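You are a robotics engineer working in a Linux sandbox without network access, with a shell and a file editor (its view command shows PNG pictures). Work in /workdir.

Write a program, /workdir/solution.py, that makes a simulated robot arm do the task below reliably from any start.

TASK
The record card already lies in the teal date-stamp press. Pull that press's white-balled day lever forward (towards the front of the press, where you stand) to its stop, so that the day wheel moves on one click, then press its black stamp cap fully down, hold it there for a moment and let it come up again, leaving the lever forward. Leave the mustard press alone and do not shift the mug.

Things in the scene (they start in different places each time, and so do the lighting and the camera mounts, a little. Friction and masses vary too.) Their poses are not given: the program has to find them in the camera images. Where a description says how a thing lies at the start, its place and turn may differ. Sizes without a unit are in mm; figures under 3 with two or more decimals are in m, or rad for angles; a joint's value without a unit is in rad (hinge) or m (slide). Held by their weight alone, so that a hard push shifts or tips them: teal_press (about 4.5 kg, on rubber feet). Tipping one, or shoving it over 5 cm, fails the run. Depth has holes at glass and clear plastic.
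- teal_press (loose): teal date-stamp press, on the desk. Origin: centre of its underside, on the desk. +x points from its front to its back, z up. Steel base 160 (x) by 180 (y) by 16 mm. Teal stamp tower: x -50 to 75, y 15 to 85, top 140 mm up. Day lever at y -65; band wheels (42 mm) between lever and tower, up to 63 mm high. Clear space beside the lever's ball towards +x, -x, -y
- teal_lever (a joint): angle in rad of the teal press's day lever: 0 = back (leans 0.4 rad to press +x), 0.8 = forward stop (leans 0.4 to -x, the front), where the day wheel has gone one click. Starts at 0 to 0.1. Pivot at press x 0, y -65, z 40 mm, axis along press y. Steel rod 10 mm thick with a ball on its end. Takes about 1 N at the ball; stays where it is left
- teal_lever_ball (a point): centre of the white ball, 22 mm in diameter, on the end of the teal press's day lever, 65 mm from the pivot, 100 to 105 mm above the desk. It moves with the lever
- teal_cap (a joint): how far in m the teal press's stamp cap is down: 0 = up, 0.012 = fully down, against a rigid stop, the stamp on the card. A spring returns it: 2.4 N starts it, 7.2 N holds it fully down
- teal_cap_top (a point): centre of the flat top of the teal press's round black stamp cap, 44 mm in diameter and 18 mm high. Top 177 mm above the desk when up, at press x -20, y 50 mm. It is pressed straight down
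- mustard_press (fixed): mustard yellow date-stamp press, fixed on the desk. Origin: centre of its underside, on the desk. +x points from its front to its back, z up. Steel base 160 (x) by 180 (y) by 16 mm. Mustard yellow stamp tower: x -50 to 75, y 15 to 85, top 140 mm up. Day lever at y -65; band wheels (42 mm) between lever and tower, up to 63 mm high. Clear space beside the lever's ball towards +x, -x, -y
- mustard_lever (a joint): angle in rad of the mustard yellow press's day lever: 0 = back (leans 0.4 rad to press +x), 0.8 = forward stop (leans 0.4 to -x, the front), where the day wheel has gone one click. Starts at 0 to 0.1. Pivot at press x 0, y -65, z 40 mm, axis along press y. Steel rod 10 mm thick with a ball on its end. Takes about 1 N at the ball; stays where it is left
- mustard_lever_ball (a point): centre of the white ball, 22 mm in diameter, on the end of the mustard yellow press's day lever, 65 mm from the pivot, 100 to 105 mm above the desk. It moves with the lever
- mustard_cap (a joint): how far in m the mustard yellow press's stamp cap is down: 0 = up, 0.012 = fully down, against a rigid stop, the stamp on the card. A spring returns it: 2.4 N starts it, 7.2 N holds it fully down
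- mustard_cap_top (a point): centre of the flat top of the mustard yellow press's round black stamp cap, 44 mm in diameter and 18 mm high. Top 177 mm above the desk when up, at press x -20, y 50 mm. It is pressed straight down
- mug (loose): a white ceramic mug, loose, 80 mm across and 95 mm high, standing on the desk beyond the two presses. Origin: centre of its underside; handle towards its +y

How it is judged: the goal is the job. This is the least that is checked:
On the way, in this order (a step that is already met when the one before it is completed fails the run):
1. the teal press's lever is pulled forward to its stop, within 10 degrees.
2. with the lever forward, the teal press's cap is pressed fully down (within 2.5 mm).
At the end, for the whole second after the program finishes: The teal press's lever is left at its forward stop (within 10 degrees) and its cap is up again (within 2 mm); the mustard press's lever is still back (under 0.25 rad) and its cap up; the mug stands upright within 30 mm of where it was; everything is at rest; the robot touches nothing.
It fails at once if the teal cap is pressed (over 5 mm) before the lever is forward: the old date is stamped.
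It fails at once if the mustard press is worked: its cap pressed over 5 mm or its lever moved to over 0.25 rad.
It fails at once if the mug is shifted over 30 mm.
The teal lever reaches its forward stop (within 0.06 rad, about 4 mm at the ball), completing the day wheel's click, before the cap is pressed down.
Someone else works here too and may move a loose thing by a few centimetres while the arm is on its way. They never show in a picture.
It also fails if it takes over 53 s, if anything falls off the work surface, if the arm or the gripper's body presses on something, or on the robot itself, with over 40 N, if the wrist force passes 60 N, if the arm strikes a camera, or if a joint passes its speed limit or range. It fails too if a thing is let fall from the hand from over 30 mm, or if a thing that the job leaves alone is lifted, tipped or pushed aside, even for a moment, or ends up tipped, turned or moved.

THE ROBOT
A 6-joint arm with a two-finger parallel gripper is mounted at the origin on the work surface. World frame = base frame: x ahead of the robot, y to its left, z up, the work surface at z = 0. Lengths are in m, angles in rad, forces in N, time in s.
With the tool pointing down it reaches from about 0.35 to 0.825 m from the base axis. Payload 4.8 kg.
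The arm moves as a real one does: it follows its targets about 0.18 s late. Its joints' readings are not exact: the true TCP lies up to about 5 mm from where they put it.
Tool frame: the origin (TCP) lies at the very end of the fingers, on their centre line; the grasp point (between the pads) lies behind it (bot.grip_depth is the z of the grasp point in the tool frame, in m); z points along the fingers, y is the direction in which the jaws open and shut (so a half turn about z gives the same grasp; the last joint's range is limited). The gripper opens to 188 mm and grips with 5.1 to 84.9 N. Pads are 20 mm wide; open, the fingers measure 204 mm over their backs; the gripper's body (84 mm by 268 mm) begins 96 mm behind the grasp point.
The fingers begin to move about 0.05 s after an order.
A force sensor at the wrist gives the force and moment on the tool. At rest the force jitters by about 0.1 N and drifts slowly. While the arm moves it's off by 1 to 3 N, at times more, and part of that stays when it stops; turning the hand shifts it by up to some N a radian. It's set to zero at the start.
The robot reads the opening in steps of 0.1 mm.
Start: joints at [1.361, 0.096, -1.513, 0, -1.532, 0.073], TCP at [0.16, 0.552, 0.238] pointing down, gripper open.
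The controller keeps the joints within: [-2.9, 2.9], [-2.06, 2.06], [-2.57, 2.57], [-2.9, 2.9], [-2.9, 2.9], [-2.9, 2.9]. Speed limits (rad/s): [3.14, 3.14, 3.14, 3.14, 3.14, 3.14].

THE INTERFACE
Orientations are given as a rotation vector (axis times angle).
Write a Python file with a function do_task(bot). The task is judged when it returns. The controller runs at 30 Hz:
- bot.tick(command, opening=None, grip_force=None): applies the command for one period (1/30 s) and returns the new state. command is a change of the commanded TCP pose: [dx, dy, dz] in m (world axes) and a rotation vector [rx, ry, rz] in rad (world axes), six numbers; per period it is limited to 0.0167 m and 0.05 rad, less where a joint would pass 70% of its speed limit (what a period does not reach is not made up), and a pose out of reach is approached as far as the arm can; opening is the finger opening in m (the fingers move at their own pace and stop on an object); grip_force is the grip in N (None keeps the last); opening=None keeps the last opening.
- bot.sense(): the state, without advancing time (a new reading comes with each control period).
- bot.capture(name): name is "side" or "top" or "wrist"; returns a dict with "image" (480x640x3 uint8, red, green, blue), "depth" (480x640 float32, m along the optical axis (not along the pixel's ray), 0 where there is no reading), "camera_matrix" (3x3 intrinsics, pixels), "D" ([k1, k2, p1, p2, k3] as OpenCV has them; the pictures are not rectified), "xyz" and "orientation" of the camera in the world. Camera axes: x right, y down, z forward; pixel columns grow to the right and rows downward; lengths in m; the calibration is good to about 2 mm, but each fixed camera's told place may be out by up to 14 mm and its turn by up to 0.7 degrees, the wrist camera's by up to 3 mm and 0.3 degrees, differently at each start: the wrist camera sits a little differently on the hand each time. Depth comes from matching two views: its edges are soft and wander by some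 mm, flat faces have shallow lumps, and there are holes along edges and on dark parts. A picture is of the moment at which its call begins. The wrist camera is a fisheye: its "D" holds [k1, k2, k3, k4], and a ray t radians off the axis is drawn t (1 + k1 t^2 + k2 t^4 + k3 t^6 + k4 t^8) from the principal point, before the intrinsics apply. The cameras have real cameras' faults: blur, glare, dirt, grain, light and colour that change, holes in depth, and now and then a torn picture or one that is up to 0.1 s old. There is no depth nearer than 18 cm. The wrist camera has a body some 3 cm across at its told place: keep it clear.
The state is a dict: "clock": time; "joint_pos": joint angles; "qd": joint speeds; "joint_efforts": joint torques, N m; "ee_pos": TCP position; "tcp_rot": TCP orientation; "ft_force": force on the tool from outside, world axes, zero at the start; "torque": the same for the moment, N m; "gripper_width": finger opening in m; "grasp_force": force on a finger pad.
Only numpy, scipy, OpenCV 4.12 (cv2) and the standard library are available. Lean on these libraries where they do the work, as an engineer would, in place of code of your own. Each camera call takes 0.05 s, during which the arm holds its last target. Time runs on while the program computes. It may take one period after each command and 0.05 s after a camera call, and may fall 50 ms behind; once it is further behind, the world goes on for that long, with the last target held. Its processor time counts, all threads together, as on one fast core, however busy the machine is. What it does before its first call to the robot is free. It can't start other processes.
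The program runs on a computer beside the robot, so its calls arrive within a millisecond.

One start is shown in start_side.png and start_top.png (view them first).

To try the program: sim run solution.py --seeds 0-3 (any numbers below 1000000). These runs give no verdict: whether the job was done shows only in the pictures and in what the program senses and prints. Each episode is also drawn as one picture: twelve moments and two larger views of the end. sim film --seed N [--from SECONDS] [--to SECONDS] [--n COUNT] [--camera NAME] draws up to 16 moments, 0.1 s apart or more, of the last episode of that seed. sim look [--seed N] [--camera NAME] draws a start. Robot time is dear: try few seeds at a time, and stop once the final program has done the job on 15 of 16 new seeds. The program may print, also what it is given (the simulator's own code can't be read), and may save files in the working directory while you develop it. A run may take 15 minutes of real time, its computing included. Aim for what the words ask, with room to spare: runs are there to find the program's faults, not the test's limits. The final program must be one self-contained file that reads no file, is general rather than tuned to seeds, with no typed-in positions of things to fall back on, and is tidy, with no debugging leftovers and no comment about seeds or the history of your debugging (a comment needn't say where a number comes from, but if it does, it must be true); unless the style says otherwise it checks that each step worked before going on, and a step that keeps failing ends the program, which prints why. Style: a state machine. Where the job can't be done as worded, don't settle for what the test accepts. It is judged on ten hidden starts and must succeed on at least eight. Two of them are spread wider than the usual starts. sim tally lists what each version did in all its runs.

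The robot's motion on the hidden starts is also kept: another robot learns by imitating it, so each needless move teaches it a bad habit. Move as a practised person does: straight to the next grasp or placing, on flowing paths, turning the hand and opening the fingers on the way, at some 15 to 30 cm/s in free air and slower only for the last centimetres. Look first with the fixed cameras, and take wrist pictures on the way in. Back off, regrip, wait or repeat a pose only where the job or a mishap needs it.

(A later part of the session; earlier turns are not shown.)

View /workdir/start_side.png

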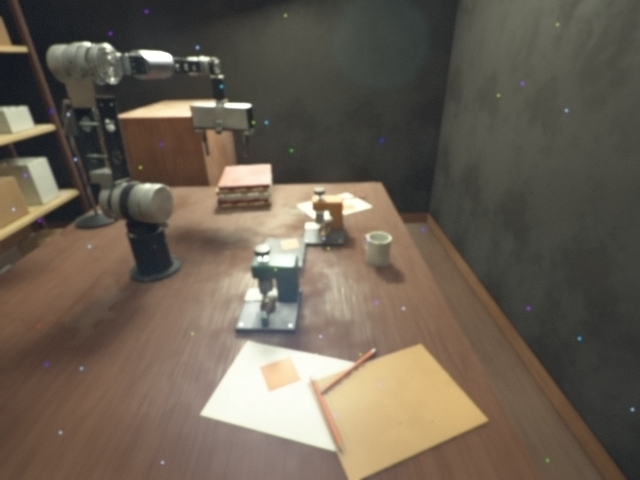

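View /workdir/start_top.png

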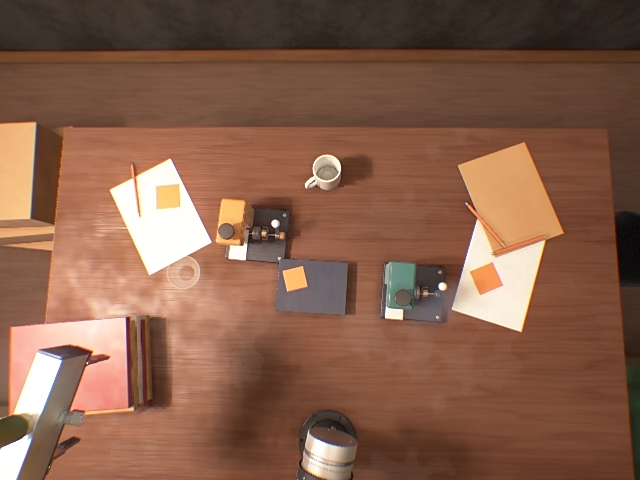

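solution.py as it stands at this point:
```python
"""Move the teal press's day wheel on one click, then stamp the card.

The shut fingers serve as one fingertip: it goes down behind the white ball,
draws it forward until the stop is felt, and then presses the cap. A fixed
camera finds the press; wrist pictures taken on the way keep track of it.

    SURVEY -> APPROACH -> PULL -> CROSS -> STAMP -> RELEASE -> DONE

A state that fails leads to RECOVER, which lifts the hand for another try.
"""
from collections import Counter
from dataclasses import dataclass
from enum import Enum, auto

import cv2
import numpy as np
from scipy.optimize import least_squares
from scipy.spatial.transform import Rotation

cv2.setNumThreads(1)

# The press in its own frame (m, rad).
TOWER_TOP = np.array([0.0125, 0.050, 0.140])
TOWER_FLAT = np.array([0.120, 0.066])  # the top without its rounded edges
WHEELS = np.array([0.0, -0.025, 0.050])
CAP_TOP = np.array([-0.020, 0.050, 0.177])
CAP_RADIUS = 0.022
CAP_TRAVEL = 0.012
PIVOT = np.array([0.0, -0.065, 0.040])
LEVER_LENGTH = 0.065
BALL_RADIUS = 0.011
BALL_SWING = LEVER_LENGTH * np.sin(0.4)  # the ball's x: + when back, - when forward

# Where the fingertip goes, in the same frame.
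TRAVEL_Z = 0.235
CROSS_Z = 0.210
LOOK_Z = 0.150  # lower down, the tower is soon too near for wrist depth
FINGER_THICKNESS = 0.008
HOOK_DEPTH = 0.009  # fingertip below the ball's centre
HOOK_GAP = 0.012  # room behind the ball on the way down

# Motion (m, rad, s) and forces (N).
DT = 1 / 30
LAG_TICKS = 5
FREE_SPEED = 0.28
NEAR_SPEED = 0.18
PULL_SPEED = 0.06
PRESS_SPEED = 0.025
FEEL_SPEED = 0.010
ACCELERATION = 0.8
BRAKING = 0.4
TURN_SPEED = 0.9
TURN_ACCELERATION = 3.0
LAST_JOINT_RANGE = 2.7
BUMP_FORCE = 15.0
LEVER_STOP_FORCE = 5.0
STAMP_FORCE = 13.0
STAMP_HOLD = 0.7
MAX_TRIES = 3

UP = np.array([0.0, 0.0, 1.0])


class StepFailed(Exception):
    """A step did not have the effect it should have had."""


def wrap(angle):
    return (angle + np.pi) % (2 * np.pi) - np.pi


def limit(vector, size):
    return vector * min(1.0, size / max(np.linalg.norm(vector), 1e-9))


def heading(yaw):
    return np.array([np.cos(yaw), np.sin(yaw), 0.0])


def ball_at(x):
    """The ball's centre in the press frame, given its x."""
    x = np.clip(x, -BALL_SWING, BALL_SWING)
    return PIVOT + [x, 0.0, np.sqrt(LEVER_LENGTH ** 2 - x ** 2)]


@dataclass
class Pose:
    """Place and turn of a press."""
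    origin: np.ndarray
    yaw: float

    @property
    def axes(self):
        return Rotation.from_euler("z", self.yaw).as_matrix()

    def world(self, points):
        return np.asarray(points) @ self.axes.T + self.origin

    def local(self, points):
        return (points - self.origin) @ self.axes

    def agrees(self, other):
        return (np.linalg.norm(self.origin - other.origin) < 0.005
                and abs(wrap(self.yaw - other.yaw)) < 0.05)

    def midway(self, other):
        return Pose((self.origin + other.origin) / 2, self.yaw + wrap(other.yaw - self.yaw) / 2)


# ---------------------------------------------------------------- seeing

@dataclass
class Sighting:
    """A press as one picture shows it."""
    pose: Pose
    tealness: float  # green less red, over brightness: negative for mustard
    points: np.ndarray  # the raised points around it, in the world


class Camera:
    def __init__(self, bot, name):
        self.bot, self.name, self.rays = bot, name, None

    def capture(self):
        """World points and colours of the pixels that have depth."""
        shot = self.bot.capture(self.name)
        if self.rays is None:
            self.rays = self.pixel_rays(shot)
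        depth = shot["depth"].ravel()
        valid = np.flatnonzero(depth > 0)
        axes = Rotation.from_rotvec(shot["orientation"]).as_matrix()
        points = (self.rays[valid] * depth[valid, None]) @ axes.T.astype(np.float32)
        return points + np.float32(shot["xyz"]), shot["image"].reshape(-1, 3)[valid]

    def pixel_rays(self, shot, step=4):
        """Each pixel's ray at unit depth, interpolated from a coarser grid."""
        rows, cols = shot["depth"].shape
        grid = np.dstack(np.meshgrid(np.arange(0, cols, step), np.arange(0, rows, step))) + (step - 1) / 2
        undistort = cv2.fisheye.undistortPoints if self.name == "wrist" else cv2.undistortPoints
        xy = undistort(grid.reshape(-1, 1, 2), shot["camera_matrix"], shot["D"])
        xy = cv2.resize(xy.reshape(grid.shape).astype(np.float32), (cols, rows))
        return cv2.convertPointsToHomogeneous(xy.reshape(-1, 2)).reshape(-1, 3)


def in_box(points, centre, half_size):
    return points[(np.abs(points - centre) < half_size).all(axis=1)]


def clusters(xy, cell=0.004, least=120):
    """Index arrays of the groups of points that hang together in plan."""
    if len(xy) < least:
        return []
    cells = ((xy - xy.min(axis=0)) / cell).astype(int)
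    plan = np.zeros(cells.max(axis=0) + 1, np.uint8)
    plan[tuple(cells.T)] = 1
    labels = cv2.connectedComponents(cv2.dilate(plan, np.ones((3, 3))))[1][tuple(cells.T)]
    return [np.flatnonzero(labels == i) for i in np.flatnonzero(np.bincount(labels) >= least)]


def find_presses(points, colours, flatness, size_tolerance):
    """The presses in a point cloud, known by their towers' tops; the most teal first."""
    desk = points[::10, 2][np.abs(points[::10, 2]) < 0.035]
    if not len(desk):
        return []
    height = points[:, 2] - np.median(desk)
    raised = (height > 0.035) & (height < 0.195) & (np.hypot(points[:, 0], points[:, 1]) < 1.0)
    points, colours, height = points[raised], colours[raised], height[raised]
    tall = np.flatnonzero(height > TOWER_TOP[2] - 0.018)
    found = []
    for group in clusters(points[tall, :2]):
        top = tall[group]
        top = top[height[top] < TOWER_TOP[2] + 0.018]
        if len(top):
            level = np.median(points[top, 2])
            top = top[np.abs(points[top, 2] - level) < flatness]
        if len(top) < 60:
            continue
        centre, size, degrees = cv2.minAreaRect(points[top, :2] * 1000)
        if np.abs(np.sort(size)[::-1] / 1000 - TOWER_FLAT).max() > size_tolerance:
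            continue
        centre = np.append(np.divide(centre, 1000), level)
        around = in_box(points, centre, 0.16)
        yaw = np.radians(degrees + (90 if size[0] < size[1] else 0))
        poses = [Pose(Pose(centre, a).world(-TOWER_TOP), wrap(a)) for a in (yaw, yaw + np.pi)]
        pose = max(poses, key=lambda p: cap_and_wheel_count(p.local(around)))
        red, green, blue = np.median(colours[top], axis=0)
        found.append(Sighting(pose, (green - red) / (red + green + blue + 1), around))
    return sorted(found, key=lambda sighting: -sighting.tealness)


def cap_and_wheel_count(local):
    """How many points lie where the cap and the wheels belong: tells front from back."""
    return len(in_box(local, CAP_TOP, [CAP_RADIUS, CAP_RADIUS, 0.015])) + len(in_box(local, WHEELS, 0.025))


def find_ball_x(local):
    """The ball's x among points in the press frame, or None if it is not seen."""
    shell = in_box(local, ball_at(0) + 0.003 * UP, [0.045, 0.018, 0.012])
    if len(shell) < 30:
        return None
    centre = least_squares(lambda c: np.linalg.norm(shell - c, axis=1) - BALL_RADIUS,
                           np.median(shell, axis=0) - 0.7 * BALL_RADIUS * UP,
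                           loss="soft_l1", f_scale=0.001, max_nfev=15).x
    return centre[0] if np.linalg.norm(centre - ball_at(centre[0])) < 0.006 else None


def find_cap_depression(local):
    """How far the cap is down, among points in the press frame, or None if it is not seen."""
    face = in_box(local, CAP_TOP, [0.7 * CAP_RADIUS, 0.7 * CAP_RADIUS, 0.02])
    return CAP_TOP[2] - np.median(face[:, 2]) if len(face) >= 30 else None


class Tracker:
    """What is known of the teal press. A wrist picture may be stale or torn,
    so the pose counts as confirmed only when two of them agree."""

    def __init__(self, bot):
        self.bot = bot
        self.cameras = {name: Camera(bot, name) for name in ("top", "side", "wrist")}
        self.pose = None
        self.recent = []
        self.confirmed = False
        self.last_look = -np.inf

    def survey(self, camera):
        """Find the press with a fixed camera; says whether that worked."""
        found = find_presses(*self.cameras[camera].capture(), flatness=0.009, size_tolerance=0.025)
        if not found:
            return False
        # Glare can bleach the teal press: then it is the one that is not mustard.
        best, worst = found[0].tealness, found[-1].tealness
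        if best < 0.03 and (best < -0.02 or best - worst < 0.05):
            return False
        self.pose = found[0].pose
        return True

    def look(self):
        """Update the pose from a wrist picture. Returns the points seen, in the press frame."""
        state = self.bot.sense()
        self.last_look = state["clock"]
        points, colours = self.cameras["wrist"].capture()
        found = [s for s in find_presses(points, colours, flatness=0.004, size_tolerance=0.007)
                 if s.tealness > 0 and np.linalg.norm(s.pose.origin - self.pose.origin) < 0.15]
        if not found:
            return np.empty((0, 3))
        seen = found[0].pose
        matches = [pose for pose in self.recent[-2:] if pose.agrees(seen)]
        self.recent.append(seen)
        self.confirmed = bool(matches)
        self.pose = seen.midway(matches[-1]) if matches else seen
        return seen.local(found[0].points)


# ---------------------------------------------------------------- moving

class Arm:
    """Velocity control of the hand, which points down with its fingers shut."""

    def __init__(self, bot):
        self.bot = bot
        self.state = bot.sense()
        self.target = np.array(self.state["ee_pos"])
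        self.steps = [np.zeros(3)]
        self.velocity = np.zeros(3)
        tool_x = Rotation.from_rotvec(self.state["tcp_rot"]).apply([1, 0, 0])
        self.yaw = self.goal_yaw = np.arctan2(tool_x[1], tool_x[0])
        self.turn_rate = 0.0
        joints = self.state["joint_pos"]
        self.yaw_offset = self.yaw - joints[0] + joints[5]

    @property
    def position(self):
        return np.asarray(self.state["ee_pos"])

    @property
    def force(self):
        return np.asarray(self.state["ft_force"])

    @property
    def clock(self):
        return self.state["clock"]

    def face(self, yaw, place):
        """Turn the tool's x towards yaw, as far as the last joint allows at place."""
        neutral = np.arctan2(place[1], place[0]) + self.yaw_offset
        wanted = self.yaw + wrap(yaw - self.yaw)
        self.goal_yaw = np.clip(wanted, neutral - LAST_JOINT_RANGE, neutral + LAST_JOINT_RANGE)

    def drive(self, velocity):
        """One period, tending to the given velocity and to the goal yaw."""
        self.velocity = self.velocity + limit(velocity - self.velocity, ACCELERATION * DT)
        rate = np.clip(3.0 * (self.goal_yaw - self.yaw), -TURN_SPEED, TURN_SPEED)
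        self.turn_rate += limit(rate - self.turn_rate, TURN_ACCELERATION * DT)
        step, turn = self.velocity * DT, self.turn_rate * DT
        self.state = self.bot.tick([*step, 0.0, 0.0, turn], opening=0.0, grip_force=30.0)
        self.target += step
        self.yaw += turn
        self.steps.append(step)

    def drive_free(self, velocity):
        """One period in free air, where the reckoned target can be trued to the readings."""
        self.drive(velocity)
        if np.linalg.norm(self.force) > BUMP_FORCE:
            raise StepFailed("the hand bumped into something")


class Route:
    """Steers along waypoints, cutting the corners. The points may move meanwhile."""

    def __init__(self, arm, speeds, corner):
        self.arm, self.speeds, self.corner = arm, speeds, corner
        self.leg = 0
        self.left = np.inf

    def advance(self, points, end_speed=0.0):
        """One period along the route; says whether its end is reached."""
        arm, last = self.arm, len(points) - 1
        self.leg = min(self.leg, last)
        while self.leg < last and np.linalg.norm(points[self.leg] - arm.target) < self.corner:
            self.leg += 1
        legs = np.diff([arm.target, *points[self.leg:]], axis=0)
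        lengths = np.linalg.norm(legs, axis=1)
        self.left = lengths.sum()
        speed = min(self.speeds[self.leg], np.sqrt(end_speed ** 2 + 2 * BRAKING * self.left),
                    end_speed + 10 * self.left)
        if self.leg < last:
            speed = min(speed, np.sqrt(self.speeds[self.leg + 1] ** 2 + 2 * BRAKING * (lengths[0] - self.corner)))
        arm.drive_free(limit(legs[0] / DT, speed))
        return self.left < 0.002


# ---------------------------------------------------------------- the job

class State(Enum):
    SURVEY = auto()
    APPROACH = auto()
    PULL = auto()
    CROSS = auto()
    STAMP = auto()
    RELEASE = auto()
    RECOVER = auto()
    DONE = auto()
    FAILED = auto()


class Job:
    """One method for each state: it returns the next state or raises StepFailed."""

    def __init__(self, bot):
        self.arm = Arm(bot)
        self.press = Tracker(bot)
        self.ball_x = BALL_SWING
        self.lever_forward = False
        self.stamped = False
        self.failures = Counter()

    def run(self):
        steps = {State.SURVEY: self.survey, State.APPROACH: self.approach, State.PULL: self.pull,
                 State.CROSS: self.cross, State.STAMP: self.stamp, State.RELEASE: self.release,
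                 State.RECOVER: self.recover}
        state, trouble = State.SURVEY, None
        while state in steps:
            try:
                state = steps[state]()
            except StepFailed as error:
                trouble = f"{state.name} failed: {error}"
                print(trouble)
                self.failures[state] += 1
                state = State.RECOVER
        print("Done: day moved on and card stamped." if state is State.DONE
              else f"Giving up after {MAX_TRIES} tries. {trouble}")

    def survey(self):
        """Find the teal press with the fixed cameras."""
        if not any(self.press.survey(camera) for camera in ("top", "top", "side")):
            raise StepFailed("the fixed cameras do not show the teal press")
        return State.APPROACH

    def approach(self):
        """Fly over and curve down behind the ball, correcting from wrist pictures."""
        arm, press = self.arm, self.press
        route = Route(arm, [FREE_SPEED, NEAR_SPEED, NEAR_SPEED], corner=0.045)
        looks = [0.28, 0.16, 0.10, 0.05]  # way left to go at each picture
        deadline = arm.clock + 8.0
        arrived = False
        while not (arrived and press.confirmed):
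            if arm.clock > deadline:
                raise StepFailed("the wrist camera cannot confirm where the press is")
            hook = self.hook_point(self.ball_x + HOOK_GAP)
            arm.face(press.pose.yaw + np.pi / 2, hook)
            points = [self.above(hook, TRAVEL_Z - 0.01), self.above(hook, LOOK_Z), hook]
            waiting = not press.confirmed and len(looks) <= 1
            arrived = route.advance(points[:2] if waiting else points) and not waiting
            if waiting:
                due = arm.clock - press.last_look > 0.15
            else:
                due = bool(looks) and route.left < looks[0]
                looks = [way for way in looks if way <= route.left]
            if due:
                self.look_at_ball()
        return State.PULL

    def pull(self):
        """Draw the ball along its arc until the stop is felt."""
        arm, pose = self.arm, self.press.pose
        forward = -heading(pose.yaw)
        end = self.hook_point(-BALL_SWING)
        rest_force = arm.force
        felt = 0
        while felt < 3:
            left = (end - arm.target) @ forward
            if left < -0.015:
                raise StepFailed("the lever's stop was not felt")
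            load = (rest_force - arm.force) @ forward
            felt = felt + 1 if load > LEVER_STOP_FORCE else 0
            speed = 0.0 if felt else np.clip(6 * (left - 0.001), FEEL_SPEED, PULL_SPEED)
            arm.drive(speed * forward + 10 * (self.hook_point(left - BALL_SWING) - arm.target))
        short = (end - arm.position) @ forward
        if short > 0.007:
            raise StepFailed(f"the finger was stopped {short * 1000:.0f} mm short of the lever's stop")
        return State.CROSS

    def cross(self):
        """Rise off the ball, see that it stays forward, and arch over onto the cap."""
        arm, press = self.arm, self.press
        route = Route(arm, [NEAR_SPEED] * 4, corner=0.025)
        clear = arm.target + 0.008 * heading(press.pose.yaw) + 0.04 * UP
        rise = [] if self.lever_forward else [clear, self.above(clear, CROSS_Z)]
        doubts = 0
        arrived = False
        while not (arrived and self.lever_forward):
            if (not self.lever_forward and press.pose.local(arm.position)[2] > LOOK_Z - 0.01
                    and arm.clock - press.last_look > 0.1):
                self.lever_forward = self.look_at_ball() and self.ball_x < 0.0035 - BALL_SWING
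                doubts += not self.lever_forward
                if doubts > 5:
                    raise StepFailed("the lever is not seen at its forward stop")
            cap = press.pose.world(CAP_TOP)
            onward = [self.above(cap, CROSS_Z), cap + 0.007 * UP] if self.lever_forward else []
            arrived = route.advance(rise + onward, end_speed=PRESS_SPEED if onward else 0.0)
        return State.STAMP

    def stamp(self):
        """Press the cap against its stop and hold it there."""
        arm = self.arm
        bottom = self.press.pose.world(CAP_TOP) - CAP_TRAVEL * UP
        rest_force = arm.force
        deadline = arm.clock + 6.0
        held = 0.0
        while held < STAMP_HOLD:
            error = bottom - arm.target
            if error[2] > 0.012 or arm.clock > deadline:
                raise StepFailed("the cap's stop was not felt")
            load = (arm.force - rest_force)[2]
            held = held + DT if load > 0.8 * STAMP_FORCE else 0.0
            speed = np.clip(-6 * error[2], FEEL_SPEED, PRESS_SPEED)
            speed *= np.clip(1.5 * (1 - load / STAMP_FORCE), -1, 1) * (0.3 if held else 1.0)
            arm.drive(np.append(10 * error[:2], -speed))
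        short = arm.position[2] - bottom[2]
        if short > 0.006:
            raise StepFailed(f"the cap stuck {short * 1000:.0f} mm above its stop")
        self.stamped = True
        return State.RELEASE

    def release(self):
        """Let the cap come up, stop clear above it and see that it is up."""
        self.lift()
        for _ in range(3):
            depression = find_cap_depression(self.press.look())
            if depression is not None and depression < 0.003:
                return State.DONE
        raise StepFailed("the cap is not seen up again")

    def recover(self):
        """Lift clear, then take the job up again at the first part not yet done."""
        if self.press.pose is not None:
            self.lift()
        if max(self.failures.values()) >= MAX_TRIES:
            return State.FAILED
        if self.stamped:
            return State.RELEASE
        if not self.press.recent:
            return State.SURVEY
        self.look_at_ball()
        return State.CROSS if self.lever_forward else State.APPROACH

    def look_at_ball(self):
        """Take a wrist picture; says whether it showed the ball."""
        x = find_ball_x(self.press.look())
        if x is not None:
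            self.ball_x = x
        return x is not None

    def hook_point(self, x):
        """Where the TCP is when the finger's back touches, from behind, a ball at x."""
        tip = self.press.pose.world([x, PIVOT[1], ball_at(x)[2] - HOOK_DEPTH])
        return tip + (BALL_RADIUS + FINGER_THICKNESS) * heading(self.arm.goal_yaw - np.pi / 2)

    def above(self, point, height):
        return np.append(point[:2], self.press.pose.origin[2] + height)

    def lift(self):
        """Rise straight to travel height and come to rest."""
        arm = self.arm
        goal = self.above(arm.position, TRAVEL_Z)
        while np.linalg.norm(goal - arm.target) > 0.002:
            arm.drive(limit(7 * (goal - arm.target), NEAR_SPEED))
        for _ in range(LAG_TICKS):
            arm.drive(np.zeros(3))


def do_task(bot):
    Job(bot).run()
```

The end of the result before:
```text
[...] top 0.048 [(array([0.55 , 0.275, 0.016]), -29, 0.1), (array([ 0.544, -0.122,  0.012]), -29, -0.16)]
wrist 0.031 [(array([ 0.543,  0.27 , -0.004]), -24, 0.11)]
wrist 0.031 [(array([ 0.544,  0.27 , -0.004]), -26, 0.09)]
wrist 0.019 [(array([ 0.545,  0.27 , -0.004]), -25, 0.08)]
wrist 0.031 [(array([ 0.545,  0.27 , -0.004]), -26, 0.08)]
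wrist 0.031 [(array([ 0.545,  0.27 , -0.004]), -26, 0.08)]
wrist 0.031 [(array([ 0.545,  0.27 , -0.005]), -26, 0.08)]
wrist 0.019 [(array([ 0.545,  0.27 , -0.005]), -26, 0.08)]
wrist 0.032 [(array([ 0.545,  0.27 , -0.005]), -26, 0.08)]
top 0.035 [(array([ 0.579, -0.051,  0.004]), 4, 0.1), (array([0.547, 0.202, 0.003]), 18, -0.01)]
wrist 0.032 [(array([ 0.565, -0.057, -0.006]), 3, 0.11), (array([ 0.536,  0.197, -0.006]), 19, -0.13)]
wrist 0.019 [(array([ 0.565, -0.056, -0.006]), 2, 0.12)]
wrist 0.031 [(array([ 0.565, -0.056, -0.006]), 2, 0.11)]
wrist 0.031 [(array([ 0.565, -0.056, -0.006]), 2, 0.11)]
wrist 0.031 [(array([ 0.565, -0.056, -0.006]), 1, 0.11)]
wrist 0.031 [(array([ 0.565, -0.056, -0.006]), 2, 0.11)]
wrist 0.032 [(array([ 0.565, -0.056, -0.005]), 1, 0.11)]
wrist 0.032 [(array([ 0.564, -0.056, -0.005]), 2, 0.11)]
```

```bash
cd /workdir; python3 - <<'E'
s=open('solution.py').read()
s=s.replace("from collections import Counter","from collections import Counter, deque")
s=s.replace('''    raised = (height > 0.035) & (height < 0.195) & (np.hypot(points[:, 0], points[:, 1]) < 1.0)
''','''    reach = np.hypot(points[:, 0], points[:, 1])
    raised = (height > 0.035) & (height < 0.195) & (reach > 0.2) & (reach < 1.0)
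''')
s=s.replace("self.steps = [np.zeros(3)]","self.steps = deque(maxlen=2 * LAG_TICKS)")
s=s.replace('''        """One period in free air, where the reckoned target can be trued to the readings."""
        self.drive(velocity)
        if np.linalg.norm(self.force) > BUMP_FORCE:
            raise StepFailed("the hand bumped into something")
''','''        """One period in free air. Commands are relative, so on straight stretches
        the reckoned target is trued to the readings, across the direction of travel."""
        self.drive(velocity)
        if np.linalg.norm(self.force) > BUMP_FORCE:
            raise StepFailed("the hand bumped into something")
        directions = self.steps / (np.linalg.norm(self.steps, axis=1, keepdims=True) + 1e-9)
        along = directions[-1]
        if len(self.steps) == self.steps.maxlen and (directions @ along).min() > 0.998:
            error = self.position - self.target
            self.target += 0.15 * (error - (error @ along) * along)
''')
open('solution.py','w').write(s)
E
cat solution.py tail.py > dev.py; sim run dev.py --seeds 0-1
cat > lg.py <<'E'
import sys,pickle
from solution import *
np.set_printoptions(precision=1,suppress=True,linewidth=190)
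d=pickle.load(open(sys.argv[1],'rb'));p=Pose(*d['pose']);L=d['log']
for i in range(1,len(L),int(sys.argv[2])):
    n,s,t=L[i];a=L[i-1][1]
    if len(sys.argv)>3 and n not in sys.argv[3:]:continue
    print(n[:4],'%.2f'%s['clock'],p.local(s['ee_pos'])*1000,p.local(t)*1000,s['ft_force']@p.axes,'v%.0f'%(np.linalg.norm(s['ee_pos']-a['ee_pos'])/(s['clock']-a['clock'])*1000))
E
```

```text
seed 0: ran (15.28 s)
  peaks (forces smoothed over 0.04 s; joint_speed as a share of its limit): {'wrist_N': 15.01, 'joint_speed': 0.18}
  printed:
    survey end 0.00 [-503.8  234.8  232.4] F [0. 0. 0.] peak 0.0 q6 0.07 (array([595. , 208.5,   2.9]), -13)
       look 2.02 [-92.4  31.4 236. ] [586.  205.   -4.7] -9.0 False ball None cap -0.7
       look 2.43 [ -9.8 -23.3 231.2] [587.  204.2  -4.6] -9.2 True ball None cap -0.5
       look 2.82 [ 40.5 -53.5 209.8] [587.6 203.8  -4.5] -9.2 True ball 23.1 cap -0.4
       look 3.17 [ 51.3 -59.6 159.1] [588.7 203.7  -4.3] -9.2 True ball 23.3 cap None
    approach end 3.62 [ 54.5 -64.3  99.5] F [-0.5 -0.1 -1.2] peak 5.0 q6 -1.14 
    pull end 5.55 [ -7.  -64.9  90.4] F [ 7.  -0.9 -2. ] peak 7.4 q6 -1.09 
    cross end 5.78 [ -7.3 -65.   91. ] F [ 10.6  -1.1 -11. ] peak 15.3 q6 -1.09 
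    CROSS failed: the hand bumped into something
       look 6.78 [ -8.5 -63.  229.9] [587.  203.2  -4.8] -8.5 True ball -26.6 cap -0.7
    recover end 6.78 [ -8.5 -63.  229.9] F [-0.5  0.3  0.2] peak 14.2 q6 -1.10 
       look 6.87 [ -7.  -62.9 231.2] [586.6 203.1  -4.8] -9.3 True ball None cap -0.6
       look 7.25 [ -1.1 -63.2 218.1] [586.4 203.2  -4.7] -9.4 True ball -25.3 cap -0.5
       look 7.57 [  1.4 -64.  167.5] [587.1 202.6  -4.5] -8.4 True ball -27.5 cap -0.0
    approach end 8.02 [  3.3 -64.8 105.2] F [-0.5 -0.4 -0.8] peak 2.5 q6 -1.11 
    pull end 9.18 [ -6.7 -64.9  90.2] F [ 8.4 -0.7 -5. ] peak 9.8 q6 -1.10 
    cross end 9.42 [ -7.2 -65.2  91.1] F [ 10.3  -0.7 -11. ] peak 15.1 q6 -1.10 
    CROSS failed: the hand bumped into something
       look 10.42 [ -7.6 -64.9 230. ] [585.5 203.7  -4.7] -9.6 True ball -25.1 cap -0.6
    recover end 10.42 [ -7.6 -64.9 230. ] F [-0.4  0.3  0.5] peak 13.3 q6 -1.10 
       look 10.50 [ -5.5 -65.5 231.2] [585.3 203.6  -4.8] -10.0 True ball -25.2 cap -0.7
       look 10.88 [ -0.7 -64.9 217.8] [586.  203.4  -4.7] -9.7 True ball None cap -0.5
       look 11.20 [  1.3 -65.1 167.3] [586.3 203.   -4.5] -9.2 True ball -26.7 cap None
    approach end 11.65 [  3.6 -65.1 105.2] F [-0.  0. -0.] peak 2.2 q6 -1.10 
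    pull end 12.75 [ -6.5 -64.3  90.2] F [ 7.7 -0.8 -4.3] peak 8.9 q6 -1.09 
    cross end 12.98 [ -6.8 -64.5  91. ] F [ 10.4  -1.1 -11.4] peak 15.5 q6 -1.09 
    CROSS failed: the hand bumped into something
    recover end 13.98 [ -8.3 -63.6 229.8] F [-0.5  0.   0.8] peak 14.2 q6 -1.09 
    Giving up after 3 tries. CROSS failed: the hand bumped into something
    data/r_421274.pkl
seed 1: ran (15.72 s)
  peaks (forces smoothed over 0.04 s; joint_speed as a share of its limit): {'wrist_N': 15.21, 'joint_speed': 0.38}
  printed:
    survey end 0.00 [-44.3 809.6 237.7] F [0. 0. 0.] peak 0.0 q6 0.07 (array([ 430. , -210.6,   -2.4]), 16)
       look 2.88 [ 35.1 118.1 228.1] MISS
       look 3.33 [ 44.7  35.7 225.6] [ 437.6 -233.6   -1.7] 13.2 False ball None cap -0.2
       look 3.75 [ 55.3 -26.8 202.4] [ 437.1 -233.7   -1.9] 12.4 True ball None cap -0.1
       look 4.07 [ 57.3 -51.2 162.6] [ 437.8 -234.    -2.2] 12.9 True ball 22.4 cap None
    approach end 4.52 [ 54.  -63.8 101.5] F [ 1.1  0.7 -0.4] peak 4.0 q6 -2.24 
    pull end 6.22 [ -5.  -66.5  91.2] F [7.6 5.  3.4] peak 9.7 q6 -2.30 
    cross end 6.45 [ -5.1 -66.2  91.8] F [ 12.1   2.2 -11.5] peak 16.9 q6 -2.31 
    CROSS failed: the hand bumped into something
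       look 7.45 [ -6.7 -67.3 229.7] [ 435.3 -236.5   -1.9] 13.2 True ball -25.3 cap -0.2
    recover end 7.45 [ -6.7 -67.3 229.7] F [0.8 0.7 0.5] peak 16.8 q6 -2.31 
       look 7.53 [ -4.5 -67.1 230.8] [ 434.6 -235.6   -1.9] 12.5 True ball -23.9 cap -0.2
       look 7.92 [  0.6 -68.  217.3] [ 435.4 -235.6   -2. ] 12.7 True ball -25.4 cap -0.2
       look 8.23 [  2.1 -67.3 167.4] [ 436.2 -235.1   -2.2] 13.4 True ball -26.6 cap 0.7
    approach end 8.68 [  3.8 -65.8 105.4] F [ 0.7  0.9 -1.1] peak 2.9 q6 -2.30 
    pull end 9.75 [ -4.5 -64.5  90.2] F [7.2 6.7 0.2] peak 9.9 q6 -2.32 
    cross end 9.98 [ -4.7 -64.2  90.8] F [ 11.3   3.7 -12.6] peak 17.3 q6 -2.32 
    CROSS failed: the hand bumped into something
       look 10.98 [ -5.6 -64.5 229.8] [ 434.7 -236.    -1.9] 12.7 True ball -24.6 cap -0.0
    recover end 10.98 [ -5.6 -64.5 229.8] F [0.7 0.7 0.5] peak 16.6 q6 -2.31 
       look 11.07 [ -4.2 -64.3 230.8] [ 435.3 -235.5   -2. ] 12.5 True ball -25.7 cap -0.1
       look 11.45 [ -0.2 -65.8 217.1] [ 435.1 -235.4   -1.9] 12.4 True ball -25.2 cap -0.2
       look 11.77 [  2.5 -65.4 167.2] [ 435.1 -235.5   -2.3] 12.5 True ball -24.8 cap 0.7
    approach end 12.22 [  5.2 -64.8 105.5] F [ 1.1  0.9 -0.1] peak 2.6 q6 -2.29 
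    pull end 13.18 [ -3.5 -64.3  90.3] F [5.6 8.6 2.4] peak 10.5 q6 -2.31 
    cross end 13.42 [ -3.6 -63.9  90.9] F [ 10.    5.1 -10.7] peak 15.5 q6 -2.31 
    CROSS failed: the hand bumped into something
    recover end 14.42 [ -4.9 -64.2 229.8] F [ 0.4  0.7 -0. ] peak 16.6 q6 -2.30 
    Giving up after 3 tries. CROSS failed: the hand bumped into something
    data/r_393874.pkl
seed 0 drawn, picture: /workdir/pics/film_11_0.png
seed 1 drawn, picture: /workdir/pics/film_11_1.png
2 run
```

```bash
cd /workdir; python3 lg.py data/r_393874.pkl 1 | sed -n 85,200p; python3 lg.py data/r_421274.pkl 1 | sed -n 130,180p
```

```text
appr 2.97 [ 31.9 122.8 227.4] [ 38.5  84.5 226.8] [0.3 1.  0.3] v279
appr 3.00 [ 34.2 113.5 227.1] [ 40.3  75.3 226.6] [ 0.   0.4 -0.6] v287
appr 3.03 [ 34.8 105.  227.1] [ 42.1  66.2 226.4] [ 0.7 -0.5 -0. ] v256
appr 3.07 [ 35.2  98.  227.1] [ 43.8  57.  226.3] [-0.1  0.1  0. ] v209
appr 3.10 [ 35.7  91.8 227.1] [ 45.3  48.2 226.2] [-0.1 -0.8  0.1] v188
appr 3.13 [ 36.4  85.5 227. ] [ 46.7  39.8 226. ] [-3.1  1.8  1.2] v191
appr 3.17 [ 38.7  78.3 226.8] [ 48.   31.9 225.9] [0.7 1.5 0.2] v226
appr 3.20 [ 41.1  70.9 226.7] [ 49.4  24.5 225.8] [ 2.4  1.5 -1.1] v235
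appr 3.23 [ 43.   62.7 226.6] [ 50.8  17.5 225.7] [ 2.1  1.8 -1. ] v251
appr 3.27 [ 44.4  54.1 226.4] [ 52.2  11.  225.6] [ 1.5  1.3 -0.7] v260
appr 3.30 [ 45.8  45.7 226.3] [ 53.4   5.  225.5] [ 0.9  0.9 -0.4] v256
appr 3.33 [ 47.1  37.5 226.1] [ 54.5  -0.6 224.6] [ 0.2  0.3 -0.8] v250
appr 3.42 [ 50.5  17.6 225.4] [ 55.4  -5.9 223. ] [2.  0.5 1. ] v243
appr 3.45 [ 51.6  10.6 225.1] [ 56.1 -10.7 220.5] [ 0.1 -3.7  0.9] v213
appr 3.48 [ 52.6   6.9 224.7] [ 56.7 -15.1 217.3] [ 2.1  2.4 -0.4] v114
appr 3.52 [ 53.5   3.1 224.1] [ 57.1 -19.1 213.4] [0.3 2.1 0.8] v118
appr 3.55 [ 54.5  -0.9 222.8] [ 57.4 -22.7 208.6] [0.5 1.  0.5] v131
appr 3.58 [ 55.5  -5.2 220.9] [ 57.6 -26.1 203.7] [ 0.2 -0.2  0.1] v143
appr 3.62 [ 56.4  -9.4 218.4] [ 57.8 -29.5 198.8] [1.2 0.2 0.2] v151
appr 3.65 [ 57.  -13.6 215.1] [ 58.  -32.9 193.9] [ 1.1  0.5 -0.3] v161
appr 3.68 [ 57.5 -17.7 211.3] [ 58.3 -36.3 188.9] [ 0.7  0.5 -0.3] v166
appr 3.72 [ 57.8 -21.5 207.2] [ 58.5 -39.8 184. ] [1.1 0.6 0.3] v170
appr 3.75 [ 58.  -25.2 202.7] [ 58.6 -42.4 178.7] [2.1 0.5 0.1] v175
appr 3.83 [ 58.9 -34.4 191.7] [ 58.7 -44.2 173. ] [ 0.9  0.5 -1.2] v173
appr 3.87 [ 59.3 -37.9 188.2] [ 58.8 -45.5 167.2] [ 0.7  0.6 -1.9] v150
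appr 3.90 [ 59.6 -41.3 185.4] [ 58.8 -46.9 161.4] [ 0.2  0.8 -0.2] v130
appr 3.93 [ 59.8 -44.4 182.6] [ 58.8 -48.3 155.5] [-1.1 -1.1  0.4] v127
appr 3.97 [ 60.3 -46.2 178.8] [ 58.9 -49.7 149.7] [1.  0.6 0.3] v129
appr 4.00 [ 60.4 -47.5 173.8] [ 58.9 -51.  143.8] [0.7 0.7 0.3] v153
appr 4.03 [ 60.3 -48.7 168.4] [ 59.  -52.4 138. ] [ 0.8  1.2 -0.1] v168
appr 4.07 [ 60.1 -50.  162.7] [ 59.  -53.8 132.2] [1.1 1.  0.5] v174
appr 4.15 [ 59.8 -52.8 148.2] [ 58.6 -55.2 126.3] [ 1.3 -0.3 -0.5] v177
appr 4.18 [ 59.3 -53.5 143.2] [ 58.3 -56.5 120.8] [ 0.4  0.4 -1.3] v153
appr 4.22 [ 59.  -54.3 139. ] [ 57.9 -57.8 115.7] [ 0.7  0.2 -0. ] v126
appr 4.25 [ 58.8 -55.1 135. ] [ 57.6 -58.9 111.1] [0.7 0.2 0.4] v123
appr 4.28 [ 58.6 -56.1 130.6] [ 57.3 -59.9 107. ] [1.  0.9 0.2] v136
appr 4.32 [ 58.5 -57.1 125.9] [ 57.1 -60.8 103.2] [ 1.4  0.1 -0.2] v145
appr 4.35 [ 58.2 -58.2 121.2] [ 56.9 -61.6 100. ] [1.1 0.3 0.4] v145
appr 4.38 [ 57.9 -59.2 116.6] [ 56.7 -62.3  97.2] [1.  0.8 0.4] v140
appr 4.42 [ 57.6 -60.1 112.3] [ 56.5 -62.8  95.1] [1.  0.2 0.1] v132
appr 4.45 [ 57.4 -61.  108.3] [ 56.5 -63.1  93.7] [ 0.5  0.5 -0. ] v123
appr 4.48 [ 57.1 -61.9 104.7] [ 56.4 -63.5  92.8] [ 0.7  0.7 -0.3] v111
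appr 4.52 [ 56.9 -62.6 101.6] [ 56.3 -63.6  92.2] [ 1.3  0.5 -0.4] v96
pull 4.55 [ 56.7 -63.2  98.9] [ 55.4 -63.7  91.7] [ 1.4  0.4 -0.2] v81
pull 4.58 [ 56.5 -63.7  96.9] [ 53.6 -63.7  91.4] [ 1.   0.2 -0.1] v65
pull 4.62 [ 56.4 -64.1  95.2] [ 51.6 -63.7  91.2] [ 1.3  0.5 -0.2] v51
pull 4.65 [ 56.1 -64.5  93.9] [ 49.6 -63.8  91.1] [ 1.4  0.1 -0.1] v42
pull 4.68 [ 55.5 -64.9  92.9] [ 47.6 -63.8  91.1] [1.4 0.4 0.1] v37
pull 4.72 [ 54.5 -65.1  91.7] [ 45.6 -63.8  91. ] [1.3 0.3 0.8] v47
pull 4.75 [ 53.3 -65.3  90. ] [ 43.6 -63.8  91.2] [1.6 0.6 0.3] v64
pull 4.78 [ 51.3 -65.   88.4] [ 41.6 -63.8  91.6] [ 1.1  0.4 -1.2] v75
pull 4.82 [ 49.1 -64.7  87.7] [ 39.6 -63.8  92.1] [ 0.7  0.9 -1.1] v70
pull 4.85 [ 47.3 -64.7  87.7] [ 37.6 -63.8  92.6] [1.2 1.6 1.2] v54
pull 4.88 [ 46.3 -64.9  88.3] [ 35.6 -63.8  93.1] [1.9 0.7 1.2] v35
pull 4.92 [ 45.1 -64.7  89. ] [ 33.6 -63.9  93.6] [ 2.  -0.1  0.2] v40
pull 4.95 [ 43.9 -64.4  89.6] [ 31.6 -63.9  94.1] [ 2.1 -1.   0.2] v43
pull 4.98 [ 42.4 -64.2  90.3] [ 29.6 -63.9  94.5] [ 1.7 -1.1  0.9] v49
pull 5.02 [ 40.9 -64.1  91. ] [ 27.6 -63.9  94.9] [ 2.  -1.2  1. ] v52
pull 5.05 [ 39.2 -64.2  91.7] [ 25.6 -63.9  95.2] [ 1.8 -0.6  1. ] v55
pull 5.08 [ 37.4 -64.2  92.4] [ 23.6 -63.9  95.4] [2.1 0.3 1.5] v57
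pull 5.12 [ 35.6 -64.3  93. ] [ 21.6 -63.9  95.7] [2.4 0.  2. ] v57
pull 5.15 [ 33.6 -64.4  93.6] [ 19.6 -63.9  95.8] [3.4 0.7 2.6] v62
pull 5.18 [ 31.1 -64.6  94. ] [ 17.6 -63.9  95.9] [2.2 0.8 2.6] v78
pull 5.22 [ 28.6 -64.6  94.3] [ 15.6 -63.9  95.9] [2.2 0.9 1.6] v76
pull 5.25 [ 26.1 -64.7  94.4] [ 13.6 -63.9  95.9] [2.  1.1 0.7] v73
pull 5.28 [ 23.7 -64.8  94.6] [ 11.6 -63.9  95.8] [1.6 0.6 1.1] v72
pull 5.32 [ 21.4 -64.9  94.7] [  9.6 -63.9  95.6] [1.5 0.7 1.8] v70
pull 5.35 [ 19.1 -65.   94.7] [  7.6 -64.   95.4] [1.5 0.3 1.3] v69
pull 5.38 [ 16.8 -65.1  94.7] [  5.6 -64.   95.1] [1.5 0.5 0.9] v68
pull 5.42 [ 14.6 -65.1  94.7] [  4.  -64.   94.7] [1.8 0.5 0.7] v67
pull 5.45 [ 12.4 -65.2  94.6] [  2.7 -64.   94.3] [1.8 0.5 0.9] v67
pull 5.48 [ 10.2 -65.2  94.5] [  1.7 -64.   94. ] [1.5 0.7 1.1] v66
pull 5.52 [  8.1 -65.1  94.3] [  0.9 -64.   93.6] [1.4 0.2 1.5] v63
pull 5.55 [  6.2 -65.1  94. ] [  0.2 -64.   93.3] [ 1.7 -0.1  1.2] v58
pull 5.58 [  4.4 -65.   93.7] [ -0.3 -64.   93. ] [1.4 0.3 0.8] v53
pull 5.62 [  3.1 -64.9  93.4] [ -0.7 -64.   92.7] [1.  0.8 0.8] v42
pull 5.65 [  2.  -64.9  93. ] [ -1.1 -64.   92.5] [1.4 0.6 0.4] v34
pull 5.68 [  1.1 -65.   92.7] [ -1.4 -64.   92.3] [1.2 0.8 0.5] v28
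pull 5.72 [  0.4 -65.   92.4] [ -1.7 -64.   92.1] [1.  0.8 0.4] v23
pull 5.75 [ -0.1 -65.1  92.1] [ -2.1 -64.   91.9] [1.5 1.2 0.6] v19
pull 5.78 [ -0.6 -65.1  91.9] [ -2.4 -64.   91.8] [1.5 0.7 0.5] v16
pull 5.82 [ -1.  -65.2  91.6] [ -2.7 -64.   91.7] [1.2 0.7 0.5] v14
pull 5.85 [ -1.4 -65.2  91.5] [ -3.1 -64.   91.5] [1.3 0.8 0.7] v12
pull 5.88 [ -1.5 -65.3  91.3] [ -3.4 -64.   91.4] [2.1 1.1 1.5] v6
pull 5.92 [ -1.6 -65.3  91.4] [ -3.7 -64.   91.2] [2.5 1.3 1.6] v2
pull 5.95 [ -1.7 -65.4  91.3] [ -4.1 -64.   91.1] [3.  1.8 2. ] v3
pull 5.98 [ -1.7 -65.4  91.3] [ -4.4 -64.   91.1] [3.4 1.8 2.5] v2
pull 6.02 [ -1.8 -65.4  91.3] [ -4.7 -64.   91. ] [4.5 2.3 2.8] v2
pull 6.05 [ -1.8 -65.4  91.3] [ -5.1 -64.   91. ] [5.3 2.4 3.3] v2
pull 6.08 [ -1.9 -65.4  91.3] [ -5.4 -64.   91. ] [6.1 2.4 3.6] v2
pull 6.12 [ -1.9 -65.5  91.3] [ -5.7 -64.   91. ] [6.8 2.9 3.7] v2
pull 6.15 [ -2.  -65.5  91.3] [ -5.7 -64.   91. ] [7.4 3.  3.7] v2
pull 6.18 [ -2.  -65.5  91.3] [ -5.7 -64.   91. ] [8.  3.  3.6] v1
pull 6.22 [ -2.1 -65.5  91.3] [ -5.7 -64.   91. ] [8.5 3.3 3.4] v1
cros 6.25 [ -2.1 -65.5  91.3] [ -5.5 -64.   91.8] [8.9 3.4 3.4] v1
cros 6.28 [ -2.1 -65.5  91.3] [ -5.2 -64.   93.6] [9.1 3.2 2.9] v1
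cros 6.32 [ -2.1 -65.5  91.4] [ -4.7 -64.   96.2] [9.1 2.9 1.9] v1
cros 6.35 [ -2.1 -65.5  91.4] [ -4.  -64.   99.7] [9.3 2.7 0.7] v2
cros 6.38 [ -2.1 -65.4  91.5] [ -3.1 -64.  104. ] [ 9.4  2.7 -0.9] v2
cros 6.42 [ -2.1 -65.4  91.6] [ -2.1 -64.  109.2] [10.5  1.6 -3.7] v4
cros 6.45 [ -2.2 -65.2  91.8] [ -1.7 -64.  115.1] [ 12.3  -0.5 -11.5] v9
reco 6.48 [ -2.8 -64.8  92.7] [ -1.7 -64.  121.1] [ 11.3  -0.3 -12.4] v35
reco 6.52 [ -3.5 -64.3  95.1] [ -1.7 -64.1 127.1] [  9.2   0.4 -11.3] v77
reco 6.55 [ -3.8 -64.1  99. ] [ -1.7 -64.2 133.1] [ 8.7  1.8 -6.7] v116
reco 6.58 [ -5.1 -64.4 104.3] [ -1.8 -64.2 139.1] [ 1.6  1.  -0.4] v165
reco 6.62 [ -6.5 -64.5 110.1] [ -1.8 -64.3 145.1] [ 0.5  1.1 -0.5] v177
reco 6.65 [ -7.3 -64.4 115.8] [ -1.8 -64.4 151.1] [ 0.3  0.1 -0.4] v173
reco 6.68 [ -7.7 -64.4 121.7] [ -1.8 -64.4 157.1] [-0.6 -0.1 -0.2] v177
reco 6.72 [ -7.8 -64.6 127.6] [ -1.9 -64.5 163.1] [-0.7 -0.6  0.5] v177
reco 6.75 [ -7.6 -64.8 133.5] [ -1.9 -64.5 169.1] [1.1 0.2 0.3] v177
reco 6.78 [ -7.4 -64.9 139.4] [ -1.9 -64.6 175.1] [ 0.2  1.1 -0.5] v178
reco 6.82 [ -7.4 -65.  145.3] [ -2.  -64.7 181.1] [ 0.7  0.7 -1.3] v178
reco 6.85 [ -7.3 -65.1 151.3] [ -2.  -64.7 187.1] [ 0.7  0.9 -0.7] v178
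reco 6.88 [ -7.2 -65.1 157.2] [ -2.  -64.8 193.1] [ 1.2  0.7 -0.3] v179
reco 6.92 [ -7.2 -65.2 163.2] [ -2.  -64.8 199.1] [-0.2  1.2 -0.4] v179
reco 6.95 [ -7.1 -65.2 169.1] [ -2.1 -64.9 205.1] [-0.3  1.   0.1] v179
pull 4.62 [  9.1 -63.7  94.5] [  0.5 -64.1  93.8] [ 0.4 -0.3  0.9] v58
pull 4.65 [  7.3 -63.7  94.3] [ -0.2 -64.1  93.5] [0.6 0.1 0.8] v54
pull 4.68 [  5.7 -63.7  94. ] [ -0.8 -64.1  93.2] [ 0.  -0.7  1.3] v49
pull 4.72 [  4.3 -63.7  93.7] [ -1.3 -64.1  92.9] [ 0.2 -0.1  0.9] v43
pull 4.75 [  3.1 -63.7  93.3] [ -1.6 -64.1  92.7] [ 0.2 -0.4  1.2] v37
pull 4.78 [  2.1 -63.7  93. ] [ -2.  -64.1  92.4] [ 0.1 -0.1  0.5] v32
pull 4.82 [  1.2 -63.8  92.7] [ -2.3 -64.1  92.3] [0.3 0.  0.5] v27
pull 4.85 [  0.5 -63.8  92.4] [ -2.6 -64.1  92.1] [ 0.4 -0.2  0.5] v23
pull 4.88 [ -0.1 -63.8  92.1] [ -3.  -64.1  91.9] [ 0.3 -0.1  0.8] v20
pull 4.92 [ -0.6 -63.8  91.8] [ -3.3 -64.1  91.8] [0.5 0.2 0.8] v17
pull 4.95 [ -1.  -63.9  91.6] [ -3.6 -64.1  91.7] [0.4 0.3 0.6] v15
pull 4.98 [ -1.4 -63.9  91.4] [ -4.  -64.1  91.5] [0.5 0.2 0.6] v14
pull 5.02 [ -1.8 -63.9  91.2] [ -4.3 -64.1  91.4] [ 0.4 -0.1  0.6] v12
pull 5.05 [ -2.2 -63.9  91.1] [ -4.6 -64.1  91.3] [ 0.2 -0.   0.7] v12
pull 5.08 [ -2.5 -63.9  90.9] [ -5.  -64.1  91.2] [0.4 0.  0.6] v11
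pull 5.12 [ -2.8 -63.9  90.8] [ -5.3 -64.1  91.1] [0.1 0.  0.6] v11
pull 5.15 [ -3.2 -63.9  90.7] [ -5.6 -64.1  91.1] [-0.  -0.1  0.4] v11
pull 5.18 [ -3.5 -64.   90.5] [ -6.  -64.1  91.1] [ 0.4 -0.1  0.5] v11
pull 5.22 [ -3.9 -64.   90.4] [ -6.3 -64.1  91.1] [ 0.5 -0.2  0.8] v11
pull 5.25 [ -4.2 -64.   90.4] [ -6.6 -64.1  91. ] [ 0.3 -0.5  0.7] v10
pull 5.28 [ -4.4 -64.   90.3] [ -7.  -64.1  91. ] [ 1.2 -0.1  0.6] v6
pull 5.32 [ -4.4 -63.9  90.4] [ -7.3 -64.1  91. ] [ 1.7 -0.3  0.3] v2
pull 5.35 [ -4.5 -63.9  90.4] [ -7.6 -64.1  91. ] [ 2.5 -0.   0.5] v2
pull 5.38 [ -4.6 -63.9  90.4] [ -8.  -64.1  91. ] [ 3.4 -0.2 -0.2] v2
pull 5.42 [ -4.6 -63.9  90.4] [ -8.3 -64.1  91. ] [ 4.1 -0.2 -0.9] v2
pull 5.45 [ -4.7 -63.9  90.5] [ -8.6 -64.1  91. ] [ 5.1 -0.3 -1. ] v2
pull 5.48 [ -4.8 -63.9  90.5] [ -8.6 -64.1  91. ] [ 6.  -0.1 -1.6] v2
pull 5.52 [ -4.8 -63.9  90.5] [ -8.6 -64.1  91. ] [ 6.4 -0.1 -1.9] v1
pull 5.55 [ -4.8 -64.   90.5] [ -8.6 -64.1  91. ] [ 7.1  0.3 -2. ] v1
cros 5.58 [ -4.8 -64.   90.5] [ -8.5 -64.1  91.9] [ 7.2  0.3 -2.5] v2
cros 5.62 [ -4.8 -64.   90.5] [ -8.1 -64.1  93.6] [ 7.5  0.6 -2.8] v1
cros 5.65 [ -4.9 -64.   90.6] [ -7.6 -64.1  96.3] [ 7.7  0.7 -3.9] v1
cros 5.68 [ -4.9 -64.   90.6] [ -6.9 -64.1  99.7] [ 8.3  0.7 -4.9] v2
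cros 5.72 [ -4.9 -64.   90.7] [ -6.  -64.1 104.1] [ 8.4  0.8 -6.6] v2
cros 5.75 [ -4.9 -64.   90.8] [ -5.  -64.1 109.3] [ 9.4  0.9 -8.7] v2
cros 5.78 [ -5.1 -64.2  91.1] [ -4.6 -64.1 115.2] [ 10.6   0.7 -11. ] v14
reco 5.82 [ -5.6 -64.5  92.7] [ -4.6 -64.1 121.2] [  9.2  -0.2 -10.9] v50
reco 5.85 [ -5.8 -64.7  95.7] [ -4.6 -64.1 127.2] [ 8.3 -0.5 -9.6] v90
reco 5.88 [ -6.  -64.5  99.7] [ -4.7 -64.1 133.2] [ 7.  -1.  -6.3] v122
reco 5.92 [ -6.6 -64.  104.6] [ -4.7 -64.1 139.2] [ 4.6  1.  -2.3] v148
reco 5.95 [ -8.  -64.1 110.1] [ -4.7 -64.1 145.2] [0.3 0.4 0.1] v170
reco 5.98 [ -9.1 -64.3 115.8] [ -4.7 -64.1 151.2] [-0.2  0.4  0.1] v175
reco 6.02 [ -9.7 -64.4 121.8] [ -4.8 -64.1 157.2] [-0.7  0.3  0.1] v181
reco 6.05 [ -9.9 -64.4 127.9] [ -4.8 -64.1 163.2] [-0.6 -0.   0.3] v184
reco 6.08 [ -9.6 -64.4 134. ] [ -4.8 -64.1 169.2] [-0.2  0.5 -0.2] v181
reco 6.12 [ -9.4 -64.2 139.9] [ -4.9 -64.1 175.2] [-0.5  0.2  0. ] v178
reco 6.15 [ -9.2 -64.1 145.9] [ -4.9 -64.1 181.2] [-0.6  0.3  0.3] v179
reco 6.18 [ -9.  -64.  151.8] [ -4.9 -64.1 187.2] [-0.5 -0.2  0.7] v179
reco 6.22 [ -8.9 -64.  157.8] [ -4.9 -64.1 193.2] [-0.3 -1.2  0.4] v178
reco 6.25 [ -8.9 -63.9 163.7] [ -5.  -64.1 199.2] [-1.  -0.3  0.2] v179
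reco 6.28 [ -8.9 -64.  169.7] [ -5.  -64.1 205.2] [-1.3 -0.4  0.1] v180
```

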